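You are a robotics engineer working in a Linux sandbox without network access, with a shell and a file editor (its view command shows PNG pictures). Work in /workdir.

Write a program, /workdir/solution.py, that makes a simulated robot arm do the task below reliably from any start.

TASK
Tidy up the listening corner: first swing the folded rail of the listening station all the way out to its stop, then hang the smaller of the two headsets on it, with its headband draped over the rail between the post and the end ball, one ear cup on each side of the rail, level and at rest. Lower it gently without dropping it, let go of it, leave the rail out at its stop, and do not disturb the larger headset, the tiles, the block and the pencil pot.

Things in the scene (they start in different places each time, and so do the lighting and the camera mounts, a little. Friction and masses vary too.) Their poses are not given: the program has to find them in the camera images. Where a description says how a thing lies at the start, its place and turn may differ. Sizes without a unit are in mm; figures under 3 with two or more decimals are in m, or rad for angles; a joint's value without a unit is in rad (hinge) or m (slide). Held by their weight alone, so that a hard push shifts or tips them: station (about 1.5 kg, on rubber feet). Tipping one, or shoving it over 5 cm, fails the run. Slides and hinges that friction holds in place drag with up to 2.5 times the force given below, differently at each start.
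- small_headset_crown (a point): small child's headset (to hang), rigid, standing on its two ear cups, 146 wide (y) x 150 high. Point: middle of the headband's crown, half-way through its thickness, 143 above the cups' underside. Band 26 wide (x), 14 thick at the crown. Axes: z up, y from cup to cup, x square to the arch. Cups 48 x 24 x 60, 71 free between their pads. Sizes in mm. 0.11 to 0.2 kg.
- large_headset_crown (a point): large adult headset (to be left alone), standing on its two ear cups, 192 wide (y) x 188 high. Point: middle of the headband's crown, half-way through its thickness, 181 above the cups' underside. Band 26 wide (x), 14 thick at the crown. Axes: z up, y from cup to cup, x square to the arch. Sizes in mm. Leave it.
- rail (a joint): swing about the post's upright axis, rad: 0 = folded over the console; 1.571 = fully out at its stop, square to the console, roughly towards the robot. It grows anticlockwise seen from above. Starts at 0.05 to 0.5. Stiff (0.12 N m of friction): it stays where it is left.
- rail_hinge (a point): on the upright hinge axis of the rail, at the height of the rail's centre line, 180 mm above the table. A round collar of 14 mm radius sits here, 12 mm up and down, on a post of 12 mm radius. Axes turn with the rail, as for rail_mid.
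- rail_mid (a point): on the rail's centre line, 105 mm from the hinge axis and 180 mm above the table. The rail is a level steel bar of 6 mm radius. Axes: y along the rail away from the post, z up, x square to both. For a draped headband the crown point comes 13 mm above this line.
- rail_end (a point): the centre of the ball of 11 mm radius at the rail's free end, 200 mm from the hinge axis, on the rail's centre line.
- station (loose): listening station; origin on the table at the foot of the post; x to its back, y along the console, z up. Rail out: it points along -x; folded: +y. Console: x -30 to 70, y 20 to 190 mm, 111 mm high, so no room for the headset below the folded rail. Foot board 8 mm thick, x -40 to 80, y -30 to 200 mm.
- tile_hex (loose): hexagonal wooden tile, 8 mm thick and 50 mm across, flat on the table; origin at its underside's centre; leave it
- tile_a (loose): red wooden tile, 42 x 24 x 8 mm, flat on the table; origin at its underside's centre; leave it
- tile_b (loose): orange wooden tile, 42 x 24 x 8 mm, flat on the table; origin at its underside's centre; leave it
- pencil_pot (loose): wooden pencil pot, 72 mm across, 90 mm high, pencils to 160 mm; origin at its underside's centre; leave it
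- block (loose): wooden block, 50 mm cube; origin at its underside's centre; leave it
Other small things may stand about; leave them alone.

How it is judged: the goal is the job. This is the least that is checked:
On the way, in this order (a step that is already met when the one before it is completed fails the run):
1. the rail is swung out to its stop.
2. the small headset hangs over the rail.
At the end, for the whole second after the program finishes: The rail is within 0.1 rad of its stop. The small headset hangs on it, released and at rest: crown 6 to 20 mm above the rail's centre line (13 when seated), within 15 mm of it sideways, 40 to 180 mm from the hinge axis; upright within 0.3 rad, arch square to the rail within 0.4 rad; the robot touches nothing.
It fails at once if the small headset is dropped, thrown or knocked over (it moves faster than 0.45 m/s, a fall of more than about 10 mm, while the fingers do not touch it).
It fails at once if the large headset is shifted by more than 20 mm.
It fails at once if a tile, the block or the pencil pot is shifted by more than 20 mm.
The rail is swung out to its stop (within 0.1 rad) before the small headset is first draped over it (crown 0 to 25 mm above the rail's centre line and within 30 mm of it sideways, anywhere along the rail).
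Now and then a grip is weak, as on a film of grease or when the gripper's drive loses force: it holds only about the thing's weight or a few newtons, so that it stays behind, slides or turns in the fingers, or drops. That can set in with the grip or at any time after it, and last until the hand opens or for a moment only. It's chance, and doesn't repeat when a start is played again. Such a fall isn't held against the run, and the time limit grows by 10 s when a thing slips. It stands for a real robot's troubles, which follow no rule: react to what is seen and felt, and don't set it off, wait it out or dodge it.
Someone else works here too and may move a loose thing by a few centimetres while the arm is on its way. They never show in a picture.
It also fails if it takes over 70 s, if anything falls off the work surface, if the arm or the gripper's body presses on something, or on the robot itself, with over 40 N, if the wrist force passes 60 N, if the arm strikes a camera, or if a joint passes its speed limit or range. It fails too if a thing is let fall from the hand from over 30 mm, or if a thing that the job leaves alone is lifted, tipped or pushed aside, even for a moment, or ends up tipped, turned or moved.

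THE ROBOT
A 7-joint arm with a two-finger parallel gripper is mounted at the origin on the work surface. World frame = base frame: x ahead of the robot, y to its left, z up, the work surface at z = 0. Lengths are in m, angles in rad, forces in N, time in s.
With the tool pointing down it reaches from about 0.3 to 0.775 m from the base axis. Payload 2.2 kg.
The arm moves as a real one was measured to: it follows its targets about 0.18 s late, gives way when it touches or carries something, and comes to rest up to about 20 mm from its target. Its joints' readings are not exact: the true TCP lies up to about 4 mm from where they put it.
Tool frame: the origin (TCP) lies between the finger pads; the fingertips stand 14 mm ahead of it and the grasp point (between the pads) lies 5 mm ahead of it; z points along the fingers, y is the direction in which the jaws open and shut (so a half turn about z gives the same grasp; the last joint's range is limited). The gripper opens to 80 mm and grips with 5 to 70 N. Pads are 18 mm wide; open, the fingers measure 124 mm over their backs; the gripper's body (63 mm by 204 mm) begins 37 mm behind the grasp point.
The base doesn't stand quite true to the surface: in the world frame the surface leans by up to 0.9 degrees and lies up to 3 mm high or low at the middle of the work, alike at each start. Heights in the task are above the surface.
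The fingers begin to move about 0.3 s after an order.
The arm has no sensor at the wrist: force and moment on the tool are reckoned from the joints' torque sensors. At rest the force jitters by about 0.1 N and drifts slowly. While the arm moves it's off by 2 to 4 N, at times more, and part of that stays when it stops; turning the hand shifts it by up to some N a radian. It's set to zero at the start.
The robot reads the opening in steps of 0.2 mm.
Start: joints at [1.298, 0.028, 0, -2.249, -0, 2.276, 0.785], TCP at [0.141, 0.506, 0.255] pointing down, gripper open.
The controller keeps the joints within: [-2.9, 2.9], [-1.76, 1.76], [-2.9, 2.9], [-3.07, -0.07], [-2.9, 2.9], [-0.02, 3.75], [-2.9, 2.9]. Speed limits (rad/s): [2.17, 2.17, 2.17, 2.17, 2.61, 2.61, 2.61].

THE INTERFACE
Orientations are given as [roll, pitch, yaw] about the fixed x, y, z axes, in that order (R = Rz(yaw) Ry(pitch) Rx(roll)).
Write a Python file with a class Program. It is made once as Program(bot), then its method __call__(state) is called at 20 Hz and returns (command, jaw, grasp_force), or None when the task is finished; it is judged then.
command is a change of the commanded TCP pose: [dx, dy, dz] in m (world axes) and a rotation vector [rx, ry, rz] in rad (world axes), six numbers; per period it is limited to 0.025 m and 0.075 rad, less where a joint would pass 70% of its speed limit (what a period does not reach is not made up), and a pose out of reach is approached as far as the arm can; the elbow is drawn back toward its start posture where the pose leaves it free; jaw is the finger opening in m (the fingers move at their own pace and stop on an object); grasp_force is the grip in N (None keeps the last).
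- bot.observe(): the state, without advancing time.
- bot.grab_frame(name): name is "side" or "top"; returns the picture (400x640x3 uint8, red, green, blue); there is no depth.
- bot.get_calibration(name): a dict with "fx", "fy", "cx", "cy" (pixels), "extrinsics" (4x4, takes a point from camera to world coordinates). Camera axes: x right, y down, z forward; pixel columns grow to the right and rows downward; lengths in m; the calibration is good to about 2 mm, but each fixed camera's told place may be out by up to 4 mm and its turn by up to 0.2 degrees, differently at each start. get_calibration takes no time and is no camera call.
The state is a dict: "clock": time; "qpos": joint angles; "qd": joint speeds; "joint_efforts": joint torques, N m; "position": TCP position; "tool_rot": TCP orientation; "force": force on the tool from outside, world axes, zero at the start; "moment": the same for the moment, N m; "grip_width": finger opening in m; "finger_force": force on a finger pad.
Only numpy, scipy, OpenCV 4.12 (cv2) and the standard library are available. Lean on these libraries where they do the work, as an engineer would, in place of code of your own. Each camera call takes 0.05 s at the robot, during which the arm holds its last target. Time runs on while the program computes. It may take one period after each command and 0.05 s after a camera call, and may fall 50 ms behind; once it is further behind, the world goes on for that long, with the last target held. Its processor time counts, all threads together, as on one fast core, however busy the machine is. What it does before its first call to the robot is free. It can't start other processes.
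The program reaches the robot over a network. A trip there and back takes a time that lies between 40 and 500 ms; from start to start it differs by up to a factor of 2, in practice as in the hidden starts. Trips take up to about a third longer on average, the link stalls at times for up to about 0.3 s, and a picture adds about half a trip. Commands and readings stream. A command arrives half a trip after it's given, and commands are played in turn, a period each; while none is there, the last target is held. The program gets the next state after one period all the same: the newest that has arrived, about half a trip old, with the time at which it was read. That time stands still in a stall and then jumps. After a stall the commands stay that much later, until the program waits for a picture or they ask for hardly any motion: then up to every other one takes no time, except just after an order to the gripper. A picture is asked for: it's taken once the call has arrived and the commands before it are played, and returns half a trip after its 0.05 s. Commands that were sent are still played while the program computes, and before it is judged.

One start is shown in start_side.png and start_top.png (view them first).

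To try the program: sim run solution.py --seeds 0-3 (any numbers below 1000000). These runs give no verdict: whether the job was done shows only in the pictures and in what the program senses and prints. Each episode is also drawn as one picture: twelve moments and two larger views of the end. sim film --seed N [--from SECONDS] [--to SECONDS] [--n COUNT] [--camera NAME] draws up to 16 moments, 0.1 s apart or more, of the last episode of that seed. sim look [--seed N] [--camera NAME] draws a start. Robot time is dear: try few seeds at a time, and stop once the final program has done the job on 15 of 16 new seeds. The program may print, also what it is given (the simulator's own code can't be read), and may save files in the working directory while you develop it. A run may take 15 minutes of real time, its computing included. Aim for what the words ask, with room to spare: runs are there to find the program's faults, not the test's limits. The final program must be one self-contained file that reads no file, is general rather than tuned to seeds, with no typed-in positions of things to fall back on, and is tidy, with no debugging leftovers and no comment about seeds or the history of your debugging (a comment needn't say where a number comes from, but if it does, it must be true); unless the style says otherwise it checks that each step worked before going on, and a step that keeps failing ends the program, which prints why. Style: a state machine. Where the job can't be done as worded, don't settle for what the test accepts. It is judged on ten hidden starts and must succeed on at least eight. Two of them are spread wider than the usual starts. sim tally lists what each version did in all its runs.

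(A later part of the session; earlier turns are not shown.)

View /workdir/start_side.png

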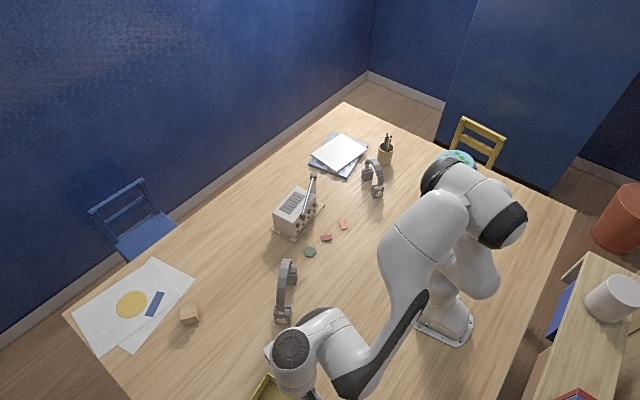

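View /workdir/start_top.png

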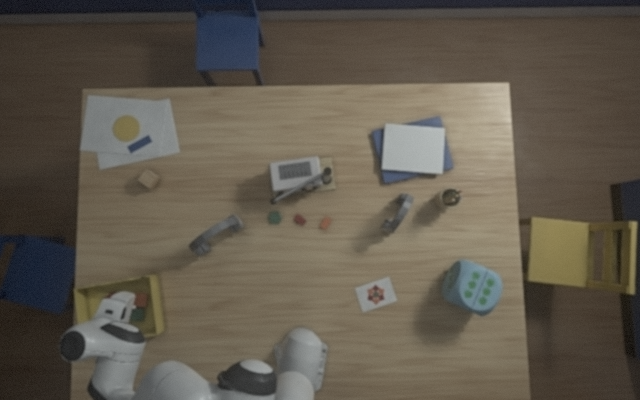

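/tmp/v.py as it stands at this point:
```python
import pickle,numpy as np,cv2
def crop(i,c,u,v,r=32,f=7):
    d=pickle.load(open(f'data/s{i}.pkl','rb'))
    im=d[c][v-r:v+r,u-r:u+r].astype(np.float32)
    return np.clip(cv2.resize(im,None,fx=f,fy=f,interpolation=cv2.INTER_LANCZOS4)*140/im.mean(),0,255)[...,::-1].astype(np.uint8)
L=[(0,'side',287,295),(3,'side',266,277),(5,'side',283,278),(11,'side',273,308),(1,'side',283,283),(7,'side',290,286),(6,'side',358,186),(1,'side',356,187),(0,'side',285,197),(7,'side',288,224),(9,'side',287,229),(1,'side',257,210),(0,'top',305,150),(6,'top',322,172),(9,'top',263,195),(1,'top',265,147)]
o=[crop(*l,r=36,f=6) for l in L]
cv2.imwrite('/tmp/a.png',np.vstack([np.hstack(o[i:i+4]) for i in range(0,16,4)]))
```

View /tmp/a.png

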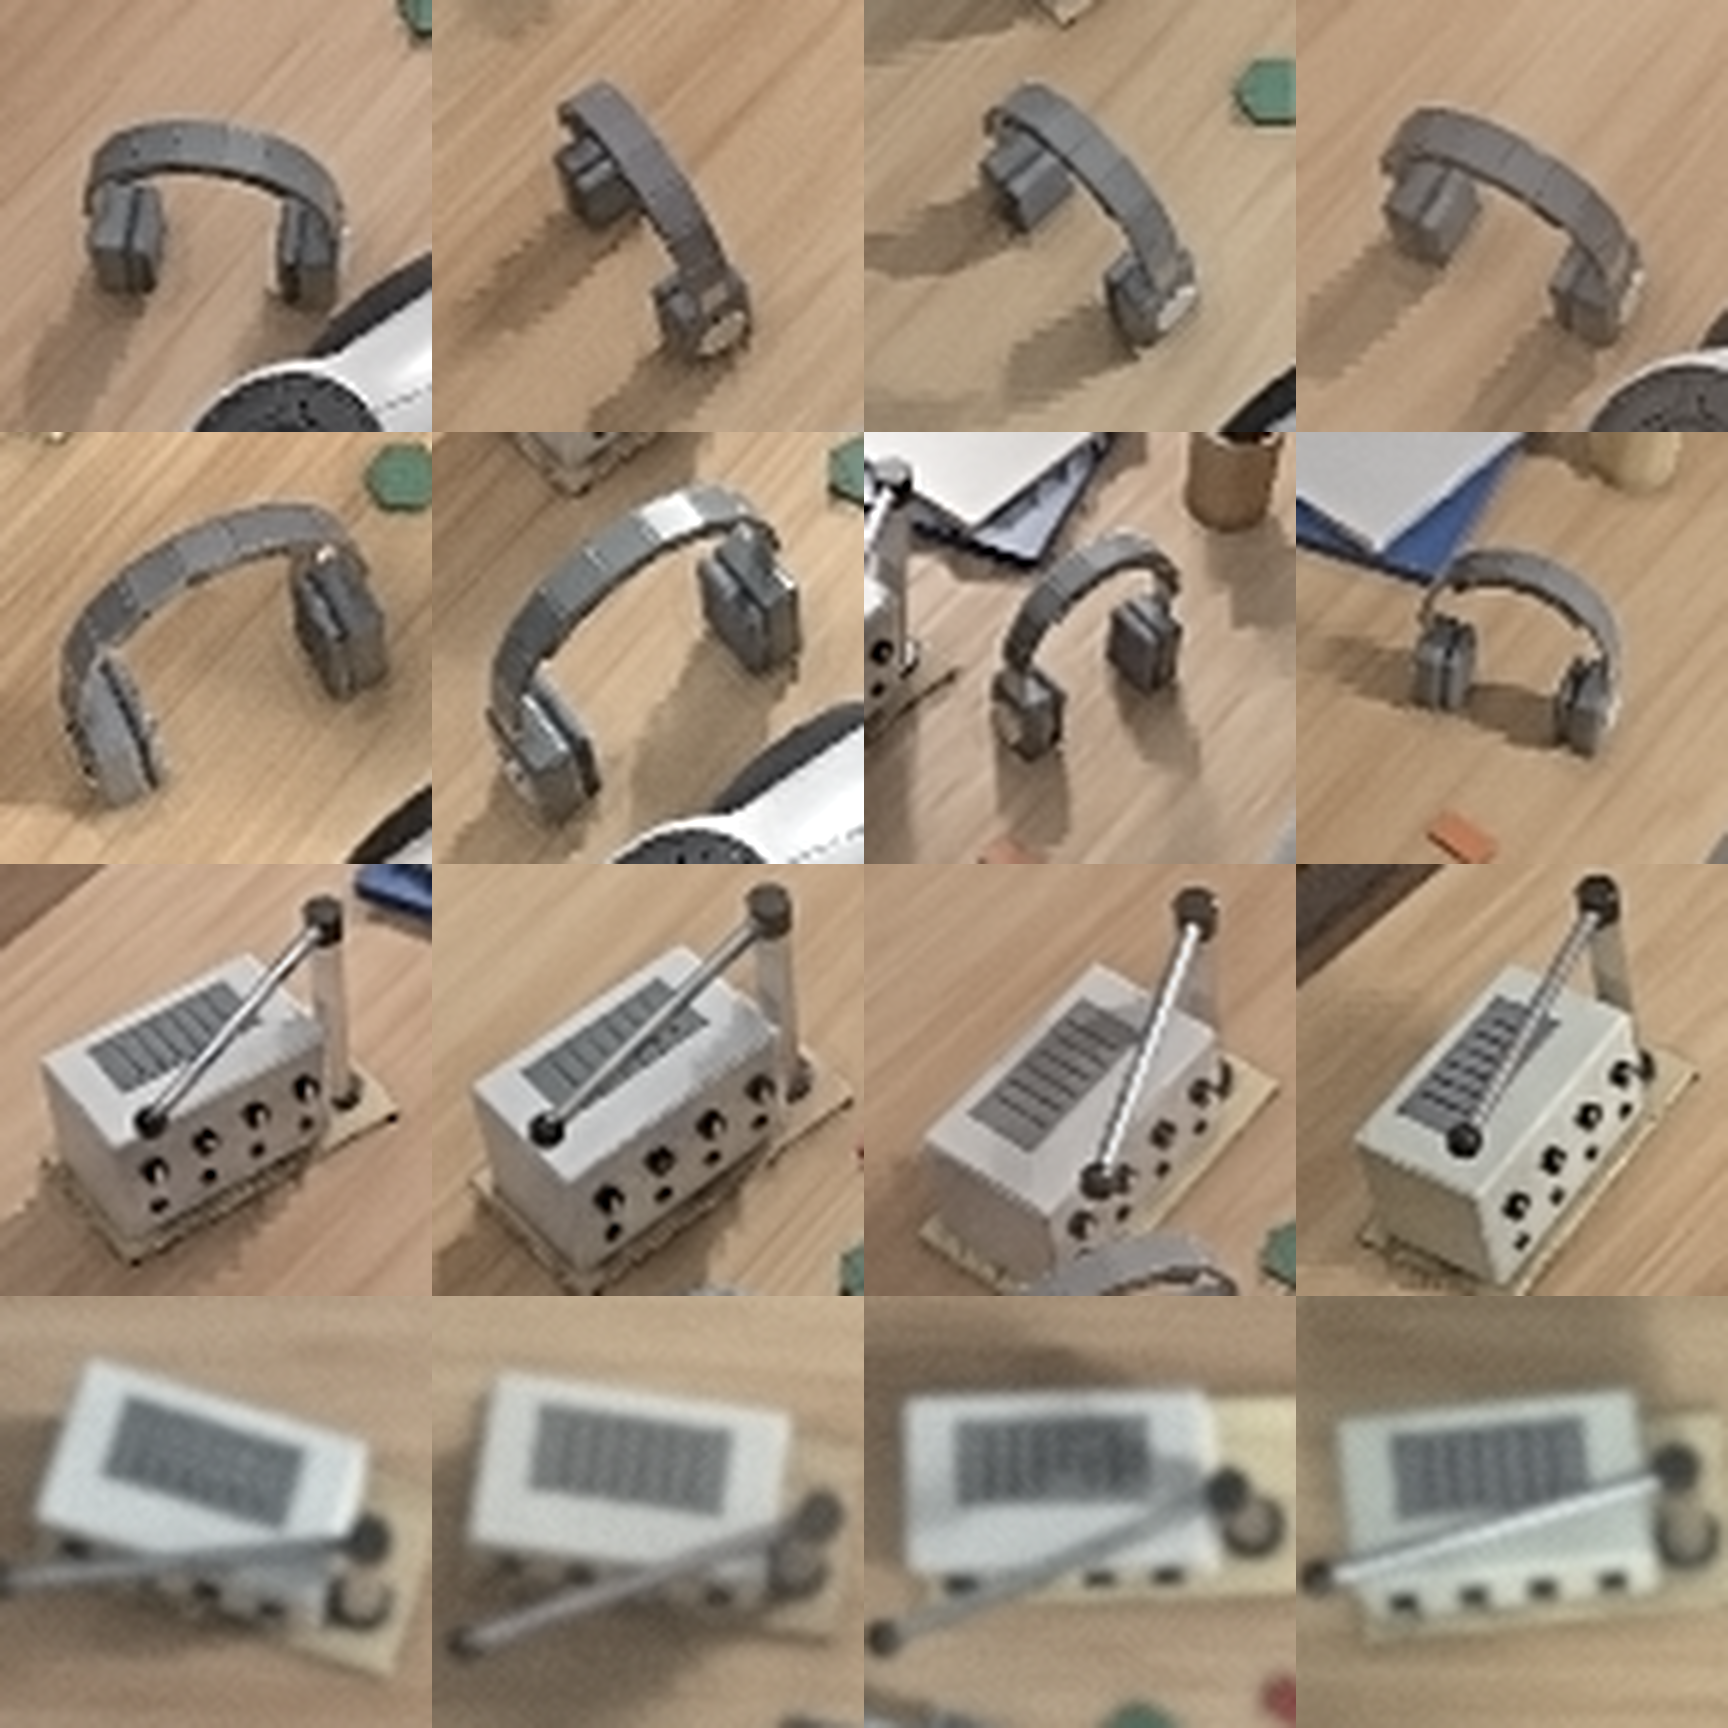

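```bash
cd /workdir; cat > vis.py <<'E'
import itertools
import cv2
import numpy as np
from scipy.spatial.transform import Rotation

cv2.setNumThreads(1)
UP = np.array([0.0, 0.0, 1.0])
def rot_z(a):
    c, s = np.cos(a), np.sin(a)
    return np.array([[c, -s, 0], [s, c, 0], [0, 0, 1.0]])

def box(x, y, z):
    return np.array(list(itertools.product(x, y, z)), float) / 1000

def disc(radius, centre, axis=2, n=12):
    a = np.arange(n) * 2 * np.pi / n
    return (np.roll(np.c_[radius*np.cos(a), radius*np.sin(a), 0*a], axis + 1, 1) + centre) / 1000

def headset_parts(crown, half, cup_x, cup_in, cup_out, cup_h, spring, thick):
    parts = []
    for s in (-1, 1):
        parts.append((box((-cup_x, cup_x), (s*cup_in, s*cup_out), (0, cup_h)), 1))
        parts.append((box((-9, 9), (s*(half-thick/2), s*(half+thick/2)), (cup_h-10, spring)), 2))
    a = np.linspace(0, np.pi, 11)
    rise = crown + 7 - thick/2 - spring
    for pair in zip(a, a[1:]):
        pts = [(x, (half+d)*np.cos(t), spring+(rise+d)*np.sin(t)) for x in (-13, 13) for t in pair
               for d in (thick/2, -thick/2 - (14-thick)*np.sin(t)**4)]
        parts.append((np.array(pts)/1000, 2))
    return [(p - [0, 0, crown/1000], k) for p, k in parts]

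class View:
    BLUR = {"top": 1.1, "side": 1.1}
    def __init__(self, name, image, cal):
        self.name = name
        self.image = image
        self.focal = np.array([cal["fx"], cal["fy"]])
        self.centre = np.array([cal["cx"], cal["cy"]])
        ext = np.array(cal["extrinsics"])
        self.rot, self.origin = ext[:3, :3], ext[:3, 3].copy()
        rgb = image.astype(np.float32)
        luma = cv2.cvtColor(rgb, cv2.COLOR_RGB2GRAY)
        luma = cv2.GaussianBlur(luma, (0, 0), 1.1 if name == "side" else 0.5)
        warm = cv2.GaussianBlur(rgb[..., 0] - rgb[..., 2], (0, 0), 0.5) / (luma + 5)
        u, v = self.project(np.array(list(itertools.product(np.linspace(.3,.7,20), np.linspace(-.4,.4,40), [0])))).astype(int).T
        wood = np.percentile(warm[v, u], 65)
        self.wood=wood
        self.grey = np.clip((wood - warm) / (0.8*wood), -0.2, 1.2)
        self.luma = luma / np.median(luma[v, u])
        self.valid = np.ones(luma.shape, np.uint8)
    def project(self, pts):
        p = (pts - self.origin) @ self.rot
        return p[..., :2] / p[..., 2:] * self.focal + self.centre
    def back_project(self, px, z):
        ray = self.rot @ np.r_[(np.asarray(px) - self.centre) / self.focal, 1]
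        return self.origin + ray * (z - self.origin[2]) / ray[2]
E
cat > /tmp/v.py <<'E'
import sys;sys.path.insert(0,'/workdir')
from vis import *
import pickle
# rectified console tops and chroma statistics
for i in range(12):
    d=pickle.load(open(f'data/s{i}.pkl','rb'))
    vs=[View(c,d[c],d[c+'_cal']) for c in('top','side')]
    print(i,[round(float(v.wood),3) for v in vs],np.std(d['top'].astype(float)-d['top2']).round(2),d['top'].mean().round(),d['top2'].mean().round(),vs[0].origin.round(3),vs[1].origin.round(3))
o=[]
for i in (0,2,6,10):
    d=pickle.load(open(f'data/s{i}.pkl','rb'))
    vs=[View(c,d[c],d[c+'_cal']) for c in('top','side')]
    r=[]
    for v,sl in zip(vs,(np.s_[110:270,160:430],np.s_[150:330,230:410])):
        r.append(cv2.resize(np.clip(v.grey[sl]*180+40,0,255).astype(np.uint8),(int(v.grey[sl].shape[1]*480/v.grey[sl].shape[0]),480),interpolation=cv2.INTER_NEAREST))
    o.append(np.hstack(r))
cv2.imwrite('/tmp/a.png',np.vstack(o))
E
python3 /tmp/v.py
```

View /tmp/a.png

```text
0 [0.285, 0.333] 2.45 91.0 91.0 [ 0.355 -0.077  1.54 ] [-0.041  0.658  1.186]
1 [0.304, 0.372] 2.52 90.0 90.0 [ 0.357 -0.057  1.523] [-0.025  0.656  1.182]
2 [0.315, 0.347] 2.59 87.0 87.0 [ 0.353 -0.085  1.522] [-0.04   0.665  1.189]
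3 [0.29, 0.351] 2.64 86.0 86.0 [ 0.382 -0.088  1.556] [-0.024  0.667  1.178]
4 [0.293, 0.337] 2.46 90.0 90.0 [ 0.374 -0.086  1.548] [-0.048  0.668  1.18 ]
5 [0.26, 0.291] 2.55 90.0 90.0 [ 0.36  -0.077  1.555] [-0.034  0.655  1.199]
6 [0.285, 0.297] 2.57 88.0 88.0 [ 0.353 -0.073  1.52 ] [-0.039  0.68   1.171]
7 [0.303, 0.32] 2.55 88.0 88.0 [ 0.343 -0.077  1.531] [-0.048  0.651  1.178]
8 [0.293, 0.319] 2.63 88.0 88.0 [ 0.356 -0.062  1.556] [-0.016  0.677  1.18 ]
9 [0.292, 0.347] 2.56 89.0 89.0 [ 0.37  -0.083  1.539] [-0.049  0.678  1.185]
10 [0.304, 0.334] 2.45 90.0 90.0 [ 0.352 -0.083  1.543] [-0.03   0.68   1.178]
11 [0.312, 0.339] 2.59 88.0 88.0 [ 0.369 -0.076  1.557] [-0.025  0.644  1.188]
```

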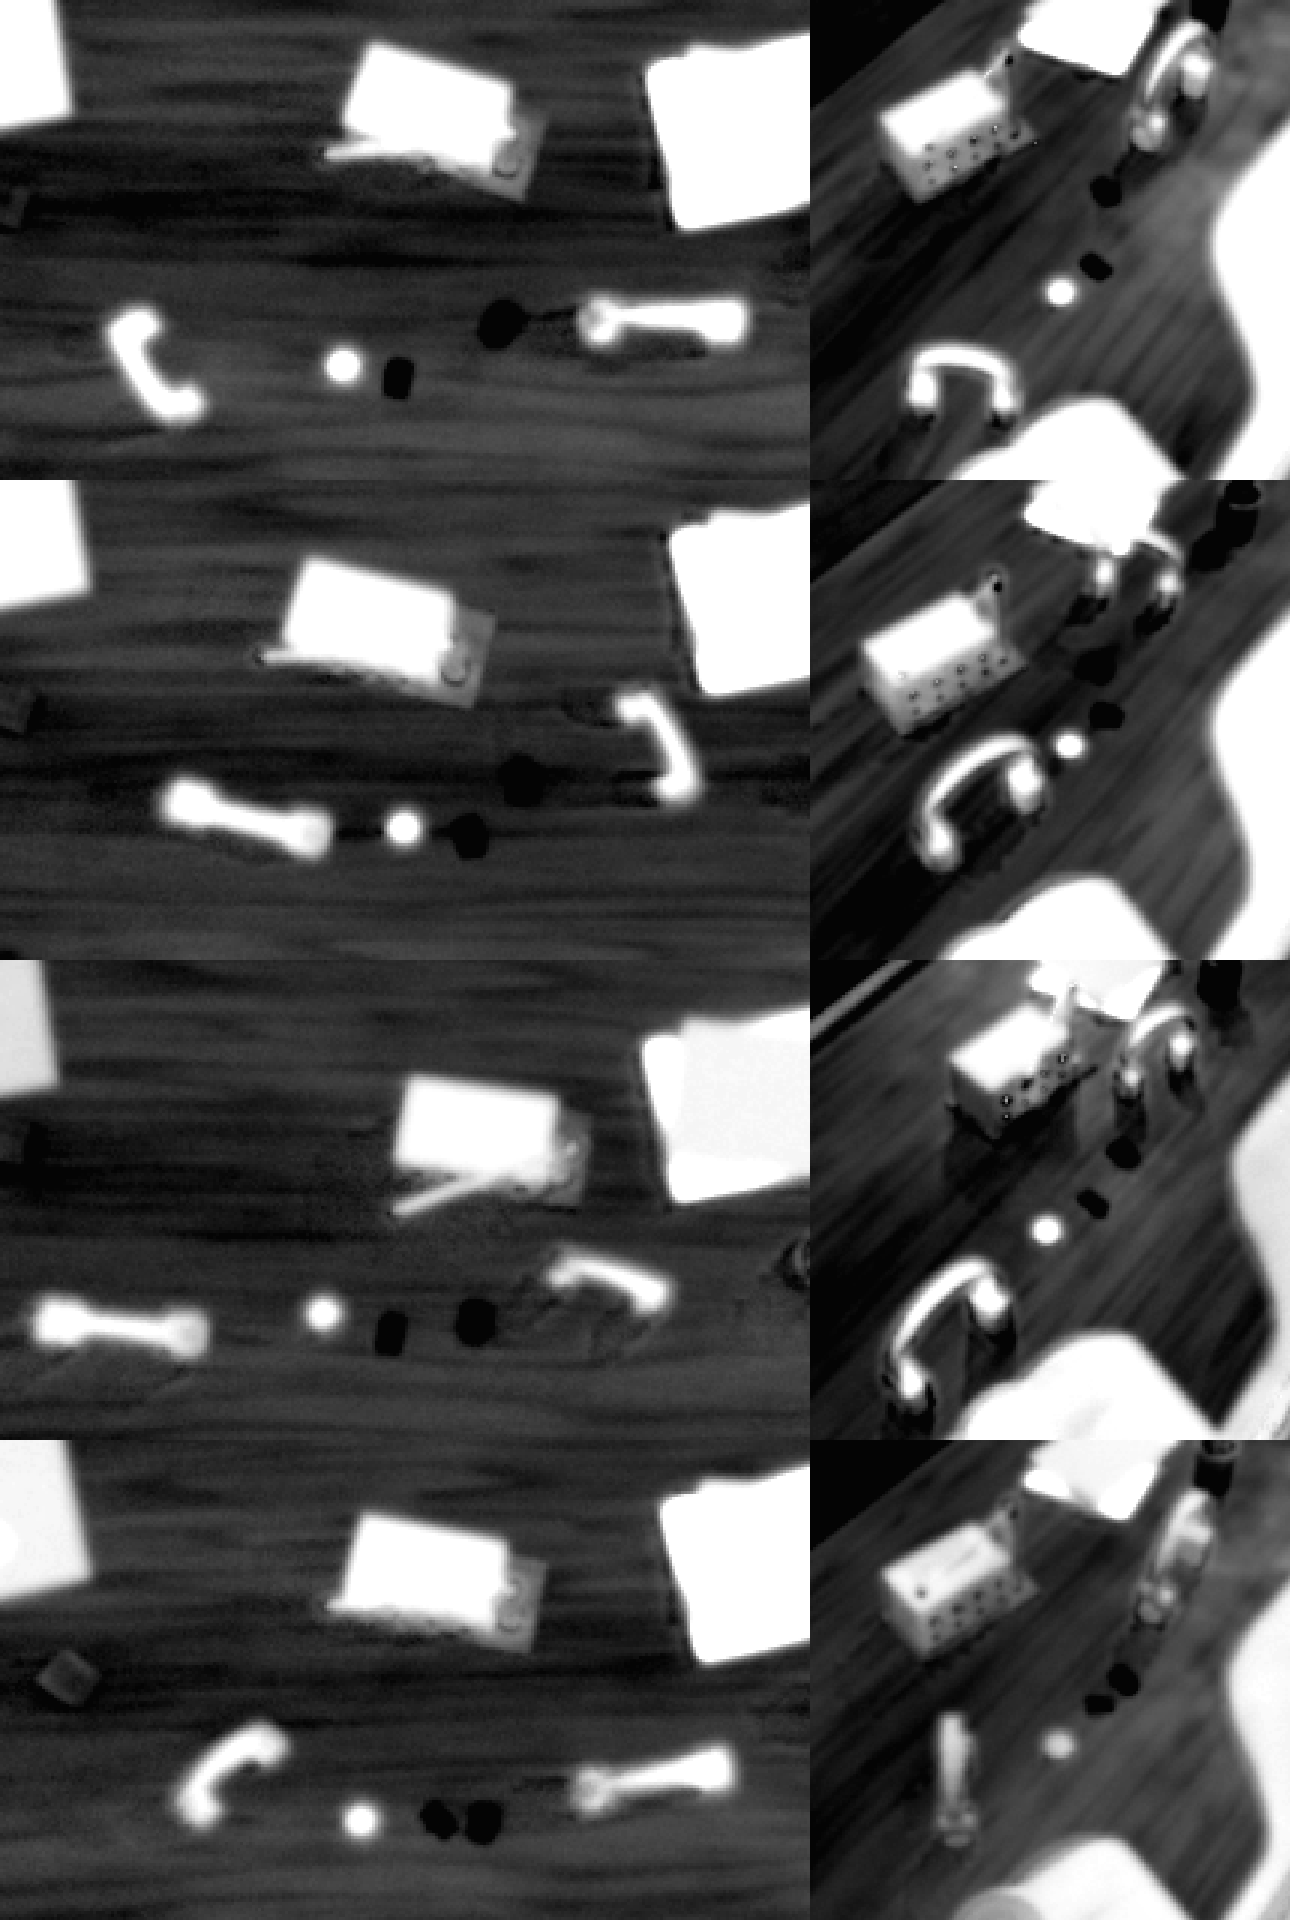

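```bash
cd /workdir; cat > vis.py <<'E'
import itertools
from dataclasses import dataclass, field
import cv2
import numpy as np
from scipy.spatial.transform import Rotation

cv2.setNumThreads(1)
UP = np.array([0.0, 0.0, 1.0])
SUPER = 4
BLUR = {"top": 1.15, "side": 1.0}
def rot_z(a):
    c, s = np.cos(a), np.sin(a)
    return np.array([[c, -s, 0], [s, c, 0], [0, 0, 1.0]])

def box(x, y, z):
    return np.array(list(itertools.product(x, y, z)), float)

BOX_FACES = [(0, 1, 3, 2), (4, 6, 7, 5), (0, 4, 5, 1), (2, 3, 7, 6), (0, 2, 6, 4), (1, 5, 7, 3)]

def faces(corners, shades):
    """The outward-wound faces of a box-like solid (mm), each with its shade's number."""
    out = []
    for index, shade in zip(BOX_FACES, shades):
        quad = corners[list(index)] / 1000
        normal = np.cross(quad[2] - quad[0], quad[3] - quad[1])
        if shade:
            out.append((quad if normal @ (quad.mean(0) - corners.mean(0) / 1000) > 0 else quad[::-1], shade))
    return out

@dataclass
class Shape:
    quads: np.ndarray
    shades: np.ndarray
    rods: list = field(default_factory=list)
    sort: bool = True
    def placed(self, pos, rot):
        return Shape(self.quads @ rot.T + pos, self.shades, [(rot @ a + pos, rot @ b + pos, r, s) for a, b, r, s in self.rods], self.sort)
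    def points(self):
        return np.vstack([self.quads.reshape(-1, 3)] + [rod[:2] for rod in self.rods])

def shape_of(face_list, rods=(), sort=True):
    return Shape(np.array([f[0] for f in face_list]), np.array([f[1] for f in face_list]), list(rods), sort)

def headset_shape(crown, half, cup_x, cup_in, cup_out, cup_h, spring, thick):
    out = []
    for side in (-1, 1):
        across = sorted((side * cup_in, side * cup_out))
        out += faces(box((-cup_x, cup_x), across, (0, cup_h)), (1, 1, 2, 2, 3, 3))
        out += faces(box((-7, 7), (side * half - 3, side * half + 3), (cup_h, spring)), (1, 1, 2, 2, 0, 0))
    rise = crown + 7 - thick / 2 - spring
    angles = np.linspace(0, np.pi, 10)
    for k, pair in enumerate(zip(angles, angles[1:])):
        corners = [(x, (half + d) * np.cos(a), spring + (rise + d) * np.sin(a))
                   for x in (-13, 13) for a in pair
                   for d in (-thick / 2 - (14 - thick) * np.sin(a) ** 4, thick / 2)]
        out += faces(np.array(corners), (4, 4, 0, 0, 4, 5 + k // 3))
    return shape_of(out).placed(-crown / 1000 * UP, np.eye(3))

def station_shape(angle, g=(5,53,45,165,-36,75,40,43,12)):
    out = faces(box((-40, 80), (-30, 200), (0, 8)), (1, 1, 1, 1, 0, 1))
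    out += faces(box((-11, 11), (-11, 11), (8, 168)), (2, 2, 2, 2, 0, 0))
    out += faces(box((-30, 70), (20, 190), (8, 111)), (3, 3, 4, 4, 0, 5))
    out += faces(box(g[0:2], g[2:4], (111, 112)), (0, 0, 0, 0, 0, 6))
    knobs = [np.array([g[4], g[6]+g[7]*k, g[5]]) / 1000 for k in range(4)]
    hinge = 0.18 * UP
    end = hinge + rot_z(angle) @ [0, 0.2, 0]
    rods = [(k, k, 0.009, 7) for k in knobs]
    rods += [(hinge, end, 0.006, 8), (hinge - 0.006 * UP, hinge + g[8]/2000 * UP, 0.014, 9), (end, end, 0.011, 9)]
    return shape_of(out, rods, sort=False)

class View:
    def __init__(self, name, image, cal):
        self.name = name
        self.image = image
        self.focal = np.array([cal["fx"], cal["fy"]])
        self.centre = np.array([cal["cx"], cal["cy"]])
        ext = np.array(cal["extrinsics"])
        self.rot, self.origin = ext[:3, :3], ext[:3, 3].copy()
        rgb = image.astype(np.float32)
        luma = cv2.GaussianBlur(cv2.cvtColor(rgb, cv2.COLOR_RGB2GRAY), (0, 0), 1.1 if name == "side" else 0.5)
        warm = cv2.GaussianBlur(rgb[..., 0] - rgb[..., 2], (0, 0), 0.5)
        u, v = self.project(box(np.linspace(.3,.7,20), np.linspace(-.4,.4,40), [0])).astype(int).T
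        self.grey = 1 - warm / (luma + 1) / np.percentile(warm[v, u] / (luma[v, u] + 1), 65)
        luma /= np.median(luma[v, u])
        self.colour = np.dstack([0.5 * luma, luma * self.grey]).astype(np.float32)
        self.valid = np.ones(luma.shape, np.uint8)
    def project(self, pts):
        p = (pts - self.origin) @ self.rot
        return p[..., :2] / p[..., 2:] * self.focal + self.centre
    def back_project(self, px, z):
        ray = self.rot @ np.r_[(np.asarray(px) - self.centre) / self.focal, 1]
        return self.origin + ray * (z - self.origin[2]) / ray[2]
    def window(self, shape, margin):
        px = self.project(shape.points())
        return np.r_[np.floor(px.min(0)) - margin, np.ceil(px.max(0)) + margin].astype(int)
    def draw(self, shape, window, scale=SUPER):
        canvas = np.zeros(((window[3] - window[1]) * scale, (window[2] - window[0]) * scale), np.uint8)
        def fixed(points):
            return np.rint(((self.project(points) - window[:2] + 0.5) * scale - 0.5) * 16).astype(np.int32)
        px = fixed(shape.quads)
        a, b = (px[:, 2] - px[:, 0]).astype(float), px[:, 3] - px[:, 1]
        order = np.flatnonzero(a[:, 0] * b[:, 1] < a[:, 1] * b[:, 0])
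        if shape.sort:
            order = order[np.argsort(-np.linalg.norm(shape.quads[order].mean(1) - self.origin, axis=1))]
        for k in order:
            cv2.fillConvexPoly(canvas, px[k], int(shape.shades[k]), cv2.LINE_8, 4)
        for a, b, radius, shade in shape.rods:
            width = 2 * radius * scale * self.focal[0] / ((a - self.origin) @ self.rot[:, 2])
            cv2.line(canvas, *fixed(np.array([a, b])).tolist(), shade, max(1, round(width) - 1), cv2.LINE_8, 4)
        return canvas
    def soften(self, fine):
        small = cv2.resize(fine, None, fx=1 / SUPER, fy=1 / SUPER, interpolation=cv2.INTER_AREA)
        return cv2.GaussianBlur(small, (0, 0), BLUR[self.name])

def crop(image, window):
    """The window's part of an image, zero where it leaves the picture."""
    shift = np.float32([[1, 0, -window[0]], [0, 1, -window[1]]])
    return cv2.warpAffine(image, shift, tuple(int(n) for n in window[2:] - window[:2]), flags=cv2.INTER_NEAREST)

class Patch:
    """The pixels of one view round a shape, and the shades that best explain them."""
    def __init__(self, view, shape, window=None):
        self.view = view
        self.window = view.window(shape, 6) if window is None else window
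        labels = view.draw(shape, self.window)
        count = max([shape.shades.max()] + [rod[3] for rod in shape.rods]) + 1
        cover = np.dstack([view.soften(cv2.compare(labels, k, cv2.CMP_EQ)) for k in range(count)]) / 255
        near = cv2.dilate((cover[..., 0] < 0.6).astype(np.uint8), np.ones((7, 7), np.uint8))
        self.used = (near & crop(view.valid, self.window)) > 0
        self.seen = (1 - cover[..., 0])[self.used].sum() / (1 - cover[..., 0]).sum()
        self.data = crop(view.colour, self.window)[self.used]
        cover = cover[self.used]
        prior = 0.7 * (np.eye(count)[1:] - np.r_[0, np.full(count - 1, 1 / (count - 1))])
        self.weight = np.ones(len(cover))
        for _ in range(3):
            weighted = cover.T * self.weight
            shades = np.linalg.solve(weighted @ cover + prior.T @ prior + 1e-6 * np.eye(count), weighted @ self.data)
            self.error = self.data - cover @ shades
            square = (self.error ** 2).sum(1) / 0.08 ** 2
            self.weight = 1 / (1 + square)
        self.cost = np.log1p(square).sum()
        self.blank = np.log1p(((self.data - shades[0]) ** 2).sum(1) / 0.08 ** 2).sum()
        self.table = np.zeros((256, 1, 2), np.float32)
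        self.table[:count, 0] = shades
    def predict(self, shape):
        labels = self.view.draw(shape, self.window)
        return self.view.soften(cv2.LUT(cv2.merge([labels, labels]), self.table))[self.used]

def fit(views, build, start, steps, spread=None, rounds=8):
    """Robust Gauss-Newton fit of the shape build(x) to the views."""
    x, steps = np.array(start, float), np.array(steps, float)
    pull = np.zeros(len(x)) if spread is None else (steps / spread) ** 2
    for _ in range(rounds):
        patches = [Patch(v, build(x)) for v in views]
        moved = [(build(x + d), build(x - d)) for d in np.diag(steps)]
        hessian, gradient = np.diag(pull + 1e-3), pull * (start - x) / steps
        for p in patches:
            jac = np.array([(p.predict(a) - p.predict(b)).ravel() / 2 for a, b in moved])
            weighted = jac * np.repeat(p.weight, 2) / 0.2 ** 2
            hessian += weighted @ jac.T
            gradient += weighted @ p.error.ravel()
        change = np.clip(1.4 * np.linalg.solve(hessian, gradient), -3, 3)
        x += change * steps
        if np.abs(change).max() < 0.1:
            break
    return x, [Patch(v, build(x)) for v in views]

def search(views, shape, pos, rots, radius):
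    """Coarse search for a grey shape near pos, over a level grid and the given turns."""
    ticks = np.arange(-radius, radius + 1e-6, 0.004)
    grid = box(ticks, ticks, [0])
    best = (-np.inf,)
    maps = []
    for view in views:
        shift = view.project(pos + grid) - view.project(pos)
        reach = int(np.abs(shift).max()) + 2
        maps.append((view, np.rint(shift).astype(int) + reach, reach,
                     ((2 * np.clip(view.grey / 0.7, 0, 1) - 1) * view.valid).astype(np.float32)))
    for rot in rots:
        placed, score = shape.placed(pos, rot), 0
        for view, index, reach, evidence in maps:
            window = view.window(placed, 5)
            inside = (view.draw(placed, window, 1) > 0).astype(np.float32)
            ring = cv2.dilate(inside, np.ones((7, 7), np.uint8)) - inside
            template = inside / inside.sum() - ring / ring.sum()
            response = cv2.matchTemplate(crop(evidence, window + reach * np.array([-1, -1, 1, 1])), template, cv2.TM_CCORR)
            score = score + response[index[:, 1], index[:, 0]] / 2
        k = np.argmax(score)
        if score[k] > best[0]:
            best = (score[k], pos + grid[k], rot)
    return best
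E
cat > tv.py <<'E'
from vis import *
import pickle,time
np.set_printoptions(precision=3,suppress=True,linewidth=160)
SP=[143,62,24,35.5,70,60,78,8];LP=[181,83,30,53,92,76,100,8]
S=headset_shape(*SP);L=headset_shape(*LP)
def overlay(v,sh,f=6):
    w=v.window(sh,8);c=(w[:2]+w[2:])//2;w=np.r_[c-40,c+40]
    im=cv2.resize(crop(v.image,w),None,fx=4,fy=4,interpolation=cv2.INTER_CUBIC)[...,::-1].astype(float);im=np.clip(im*140/im.mean(),0,255).astype(np.uint8)
    l=v.draw(sh,w);e=(l!=np.roll(l,1,0))|(l!=np.roll(l,1,1));im[e]=im[e]*0.4+np.array([0,255,0])*.6
    return im
if __name__=='__main__':
  rows=[];R=[]
  for i in range(12):
    d=pickle.load(open(f'data/s{i}.pkl','rb'));t0=time.time()
    vs=[View(c,d[c],d[c+'_cal']) for c in('top','side')]
    n,lab,st,cen=cv2.connectedComponentsWithStats((vs[0].grey>.55).astype(np.uint8))
    c=[vs[0].back_project(cen[k],.09) for k in range(1,n) if 200<st[k,4]<3000]
    c=[p for p in c if .25<np.hypot(*p[:2])<.85 and p[0]>.2]
    res={}
    for nm,sh,z,rots in(('S',S,.143,np.arange(16)*np.pi/16),('L',L,.181,np.arange(16)*np.pi/16),('T',shape_of(faces(box((-30,70),(20,190),(100,111)),[1]*6)).placed(np.array([-.02,-.105,-.111]),np.eye(3)),.111,np.linspace(-.7,.7,15))):
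        r=sorted([search(vs if nm!='T' else vs[:1],sh,np.r_[p[:2],z],[rot_z(a) for a in rots],.04) for p in c],key=lambda r:-r[0])
        print(i,nm,[(round(float(q[0]),2),q[1][:2]) for q in r[:3]])
        res[nm]=r[0][1],np.arctan2(r[0][2][1,0],r[0][2][0,0])
    t1=time.time();row=[];out={}
    for nm,sh,z in(('S',S,.143),('L',L,.181)):
        b=lambda x:sh.placed(np.r_[x[:2],z],rot_z(x[2]))
        xs=[fit([v],b,np.r_[res[nm][0][:2],res[nm][1]],[.002,.002,.04])[0] for v in vs]
        print('   ',nm,xs[0],(xs[1]-xs[0])*[1000,1000,1]);row+=[overlay(v,b(x)) for v,x in zip(vs,xs)];out[nm]=xs
    p,a=res['T'];p=p-rot_z(a)@[.02,.105,.111]
    b=lambda x:station_shape(x[3]).placed(np.r_[x[:2],0],rot_z(x[2]))
    an=min(np.arange(0,1.6,.05),key=lambda q:sum(P.cost-P.blank for P in [Patch(v,b([p[0],p[1],a,q])) for v in vs]))
    xs=[fit([v],b,np.r_[p[:2],a,an],[.002,.002,.02,.02])[0] for v in vs];out['T']=xs
    print('    T',xs[0],(xs[1]-xs[0])*[1000,1000,1,1],round(t1-t0,2),round(time.time()-t1,2));row+=[overlay(v,b(x)) for v,x in zip(vs,xs)]
    rows.append(np.hstack(row));R.append(out)
  pickle.dump(R,open('/tmp/R.pkl','wb'))
  cv2.imwrite('/tmp/a.png',np.vstack(rows[:6]));cv2.imwrite('/tmp/b.png',np.vstack(rows[6:]))
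E
OMP_NUM_THREADS=1 python3 tv.py
```

View /tmp/a.png

```text
0 S [(1.13, array([0.4  , 0.301])), (0.79, array([ 0.463, -0.275])), (0.56, array([0.716, 0.034]))]
0 L [(1.09, array([ 0.459, -0.287])), (0.49, array([ 0.7 , -0.01])), (0.48, array([0.372, 0.309]))]
0 T [(0.46, array([ 0.704, -0.01 ])), (0.45, array([ 0.181, -0.554])), (0.4, array([0.4  , 0.289]))]
    S [0.4   0.303 2.145] [-0.586 -1.066  0.001]
    L [ 0.458 -0.285 -0.002] [-2.661  2.469 -0.008]
    T [ 0.649 -0.105 -0.304  0.42 ] [-1.965  3.409  0.023 -0.004] 0.22 0.5
1 S [(1.05, array([ 0.462, -0.243])), (0.65, array([0.71 , 0.155])), (0.62, array([0.468, 0.29 ]))]
1 L [(1.15, array([0.428, 0.278])), (0.57, array([ 0.474, -0.223])), (0.52, array([0.706, 0.111]))]
1 T [(0.43, array([ 0.177, -0.61 ])), (0.42, array([0.71 , 0.123])), (0.36, array([0.424, 0.27 ]))]
    S [ 0.462 -0.239  1.793] [ 3.077 -5.44   0.016]
    L [0.427 0.278 2.692] [ 1.353 -5.827  0.014]
    T [ 0.232 -0.696  0.72   1.56 ] [-26.215   4.96   -0.118   0.304] 0.21 0.62
2 S [(0.99, array([ 0.514, -0.255])), (0.59, array([0.435, 0.246])), (0.49, array([0.654, 0.051]))]
2 L [(1.19, array([0.431, 0.222])), (0.49, array([0.654, 0.079])), (0.49, array([ 0.538, -0.291]))]
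2 T [(0.43, array([0.658, 0.083])), (0.41, array([ 0.187, -0.553])), (0.37, array([0.427, 0.214]))]
    S [ 0.515 -0.249  2.018] [ 4.347 -4.04  -0.005]
    L [0.428 0.224 2.897] [ 5.723 -1.706 -0.01 ]
    T [ 0.605 -0.014 -0.273  0.321] [ 4.918 -0.627  0.006  0.007] 0.21 0.51
3 S [(1.2, array([0.488, 0.313])), (0.62, array([ 0.409, -0.293])), (0.56, array([ 0.723, -0.01 ]))]
3 L [(0.84, array([ 0.405, -0.277])), (0.69, array([0.492, 0.305])), (0.54, array([0.699, 0.018]))]
3 T [(0.54, array([0.695, 0.018])), (0.41, array([ 0.185, -0.559])), (0.36, array([ 0.393, -0.269]))]
    S [0.485 0.313 1.309] [ 3.494  1.879 -0.008]
    L [ 0.404 -0.272  0.048] [2.873 2.82  0.012]
    T [ 0.67  -0.089 -0.049  0.088] [ 4.956  3.157  0.013 -0.013] 0.21 0.46
4 S [(1.04, array([0.451, 0.363])), (0.63, array([ 0.453, -0.287])), (0.54, array([ 0.683, -0.008]))]
4 L [(0.87, array([ 0.449, -0.263])), (0.57, array([0.455, 0.355])), (0.46, array([0.683, 0.02 ]))]
4 T [(0.51, array([0.683, 0.024])), (0.44, array([ 0.185, -0.55 ])), (0.35, array([ 0.445, -0.255]))]
    S [0.448 0.362 1.562] [-1.383 -1.157 -0.03 ]
    L [ 0.447 -0.263 -0.027] [0.253 2.964 0.001]
    T [ 0.633 -0.073 -0.279  0.321] [1.803 0.535 0.019 0.   ] 0.2 0.46
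5 S [(1.28, array([0.452, 0.261])), (0.79, array([ 0.462, -0.299])), (0.58, array([0.634, 0.084]))]
5 L [(1.16, array([ 0.454, -0.279])), (0.73, array([0.46 , 0.249])), (0.54, array([0.598, 0.048]))]
5 T [(0.49, array([0.61 , 0.048])), (0.38, array([ 0.237, -0.544])), (0.37, array([ 0.45 , -0.271]))]
    S [0.449 0.261 1.467] [ 3.279 -1.769 -0.017]
    L [ 0.452 -0.275  2.911] [ 2.51  -2.979  0.001]
    T [ 0.573 -0.054 -0.176  0.064] [ 5.387  0.458  0.012 -0.003] 0.21 0.51
6 S [(0.84, array([ 0.475, -0.239])), (0.64, array([0.428, 0.312])), (0.5, array([ 0.672, -0.099]))]
6 L [(1.06, array([0.416, 0.324])), (0.49, array([ 0.471, -0.219])), (0.46, array([ 0.652, -0.071]))]
6 T [(0.56, array([ 0.644, -0.075])), (0.45, array([ 0.185, -0.62 ])), (0.36, array([0.408, 0.312]))]
    S [ 0.476 -0.23   2.854] [ 2.465  0.549 -0.031]
    L [0.413 0.328 3.064] [ 5.227 -0.46  -0.013]
    T [ 0.607 -0.178 -0.138  0.496] [ 3.734  0.05   0.014 -0.014] 0.21 0.48
7 S [(0.99, array([ 0.494, -0.265])), (0.59, array([0.436, 0.305])), (0.55, array([0.599, 0.086]))]
7 L [(1.16, array([0.4  , 0.285])), (0.58, array([0.575, 0.11 ])), (0.43, array([ 0.478, -0.257]))]
7 T [(0.56, array([0.567, 0.11 ])), (0.45, array([ 0.184, -0.56 ])), (0.37, array([0.396, 0.273]))]
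    S [ 0.492 -0.261  1.905] [2.687 1.241 0.013]
    L [0.399 0.285 2.875] [ 3.748  0.248 -0.007]
    T [ 0.527  0.006 -0.205  0.201] [ 4.74   4.184  0.017 -0.026] 0.19 0.48
8 S [(1.16, array([0.461, 0.385])), (0.57, array([0.622, 0.083])), (0.55, array([ 0.368, -0.301]))]
8 L [(0.74, array([0.449, 0.385])), (0.73, array([ 0.372, -0.289])), (0.54, array([0.602, 0.115]))]
8 T [(0.56, array([0.594, 0.115])), (0.45, array([ 0.181, -0.62 ])), (0.42, array([0.449, 0.377]))]
    S [0.456 0.389 0.553] [ 1.157 -4.587 -0.005]
    L [0.445 0.387 0.566] [-2.902  1.009 -0.021]
    T [0.577 0.005 0.048 0.435] [ 1.455 -3.502  0.005  0.008] 0.22 0.49
9 S [(0.93, array([ 0.377, -0.249])), (0.59, array([0.429, 0.292])), (0.51, array([0.551, 0.19 ]))]
9 L [(1.09, array([0.421, 0.276])), (0.53, array([ 0.365, -0.233])), (0.49, array([0.551, 0.154]))]
9 T [(0.5, array([0.563, 0.154])), (0.39, array([ 0.193, -0.547])), (0.34, array([0.417, 0.268]))]
    S [ 0.379 -0.249  1.398] [-6.246  7.774  0.035]
    L [0.424 0.28  2.79 ] [-4.999  0.953 -0.033]
    T [0.544 0.043 0.048 0.373] [-6.713  5.674  0.006  0.015] 0.2 0.5
10 S [(1.02, array([0.455, 0.254])), (0.66, array([ 0.435, -0.264])), (0.51, array([0.695, 0.048]))]
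10 L [(0.86, array([ 0.431, -0.244])), (0.64, array([0.459, 0.238])), (0.49, array([0.683, 0.012]))]
10 T [(0.48, array([0.679, 0.016])), (0.41, array([ 0.176, -0.614])), (0.36, array([0.455, 0.246]))]
    S [0.45  0.254 0.734] [ 6.906 -0.999 -0.005]
    L [ 0.429 -0.241  0.139] [6.136 0.523 0.018]
    T [ 0.632 -0.083 -0.245  0.298] [ 8.198  1.799  0.021 -0.031] 0.19 0.47
11 S [(1.09, array([0.425, 0.351])), (0.58, array([ 0.636, -0.051])), (0.57, array([ 0.37 , -0.338]))]
11 L [(0.79, array([ 0.382, -0.314])), (0.58, array([0.437, 0.343])), (0.52, array([ 0.608, -0.059]))]
11 T [(0.61, array([ 0.6  , -0.059])), (0.43, array([ 0.229, -0.544])), (0.34, array([ 0.378, -0.31 ]))]
    S [0.423 0.351 1.742] [11.803 -1.327  0.026]
    L [ 0.378 -0.312  2.905] [11.092 -3.434 -0.002]
    T [ 0.551 -0.156 -0.295  0.117] [12.662  0.716  0.007 -0.02 ] 0.19 0.46
```

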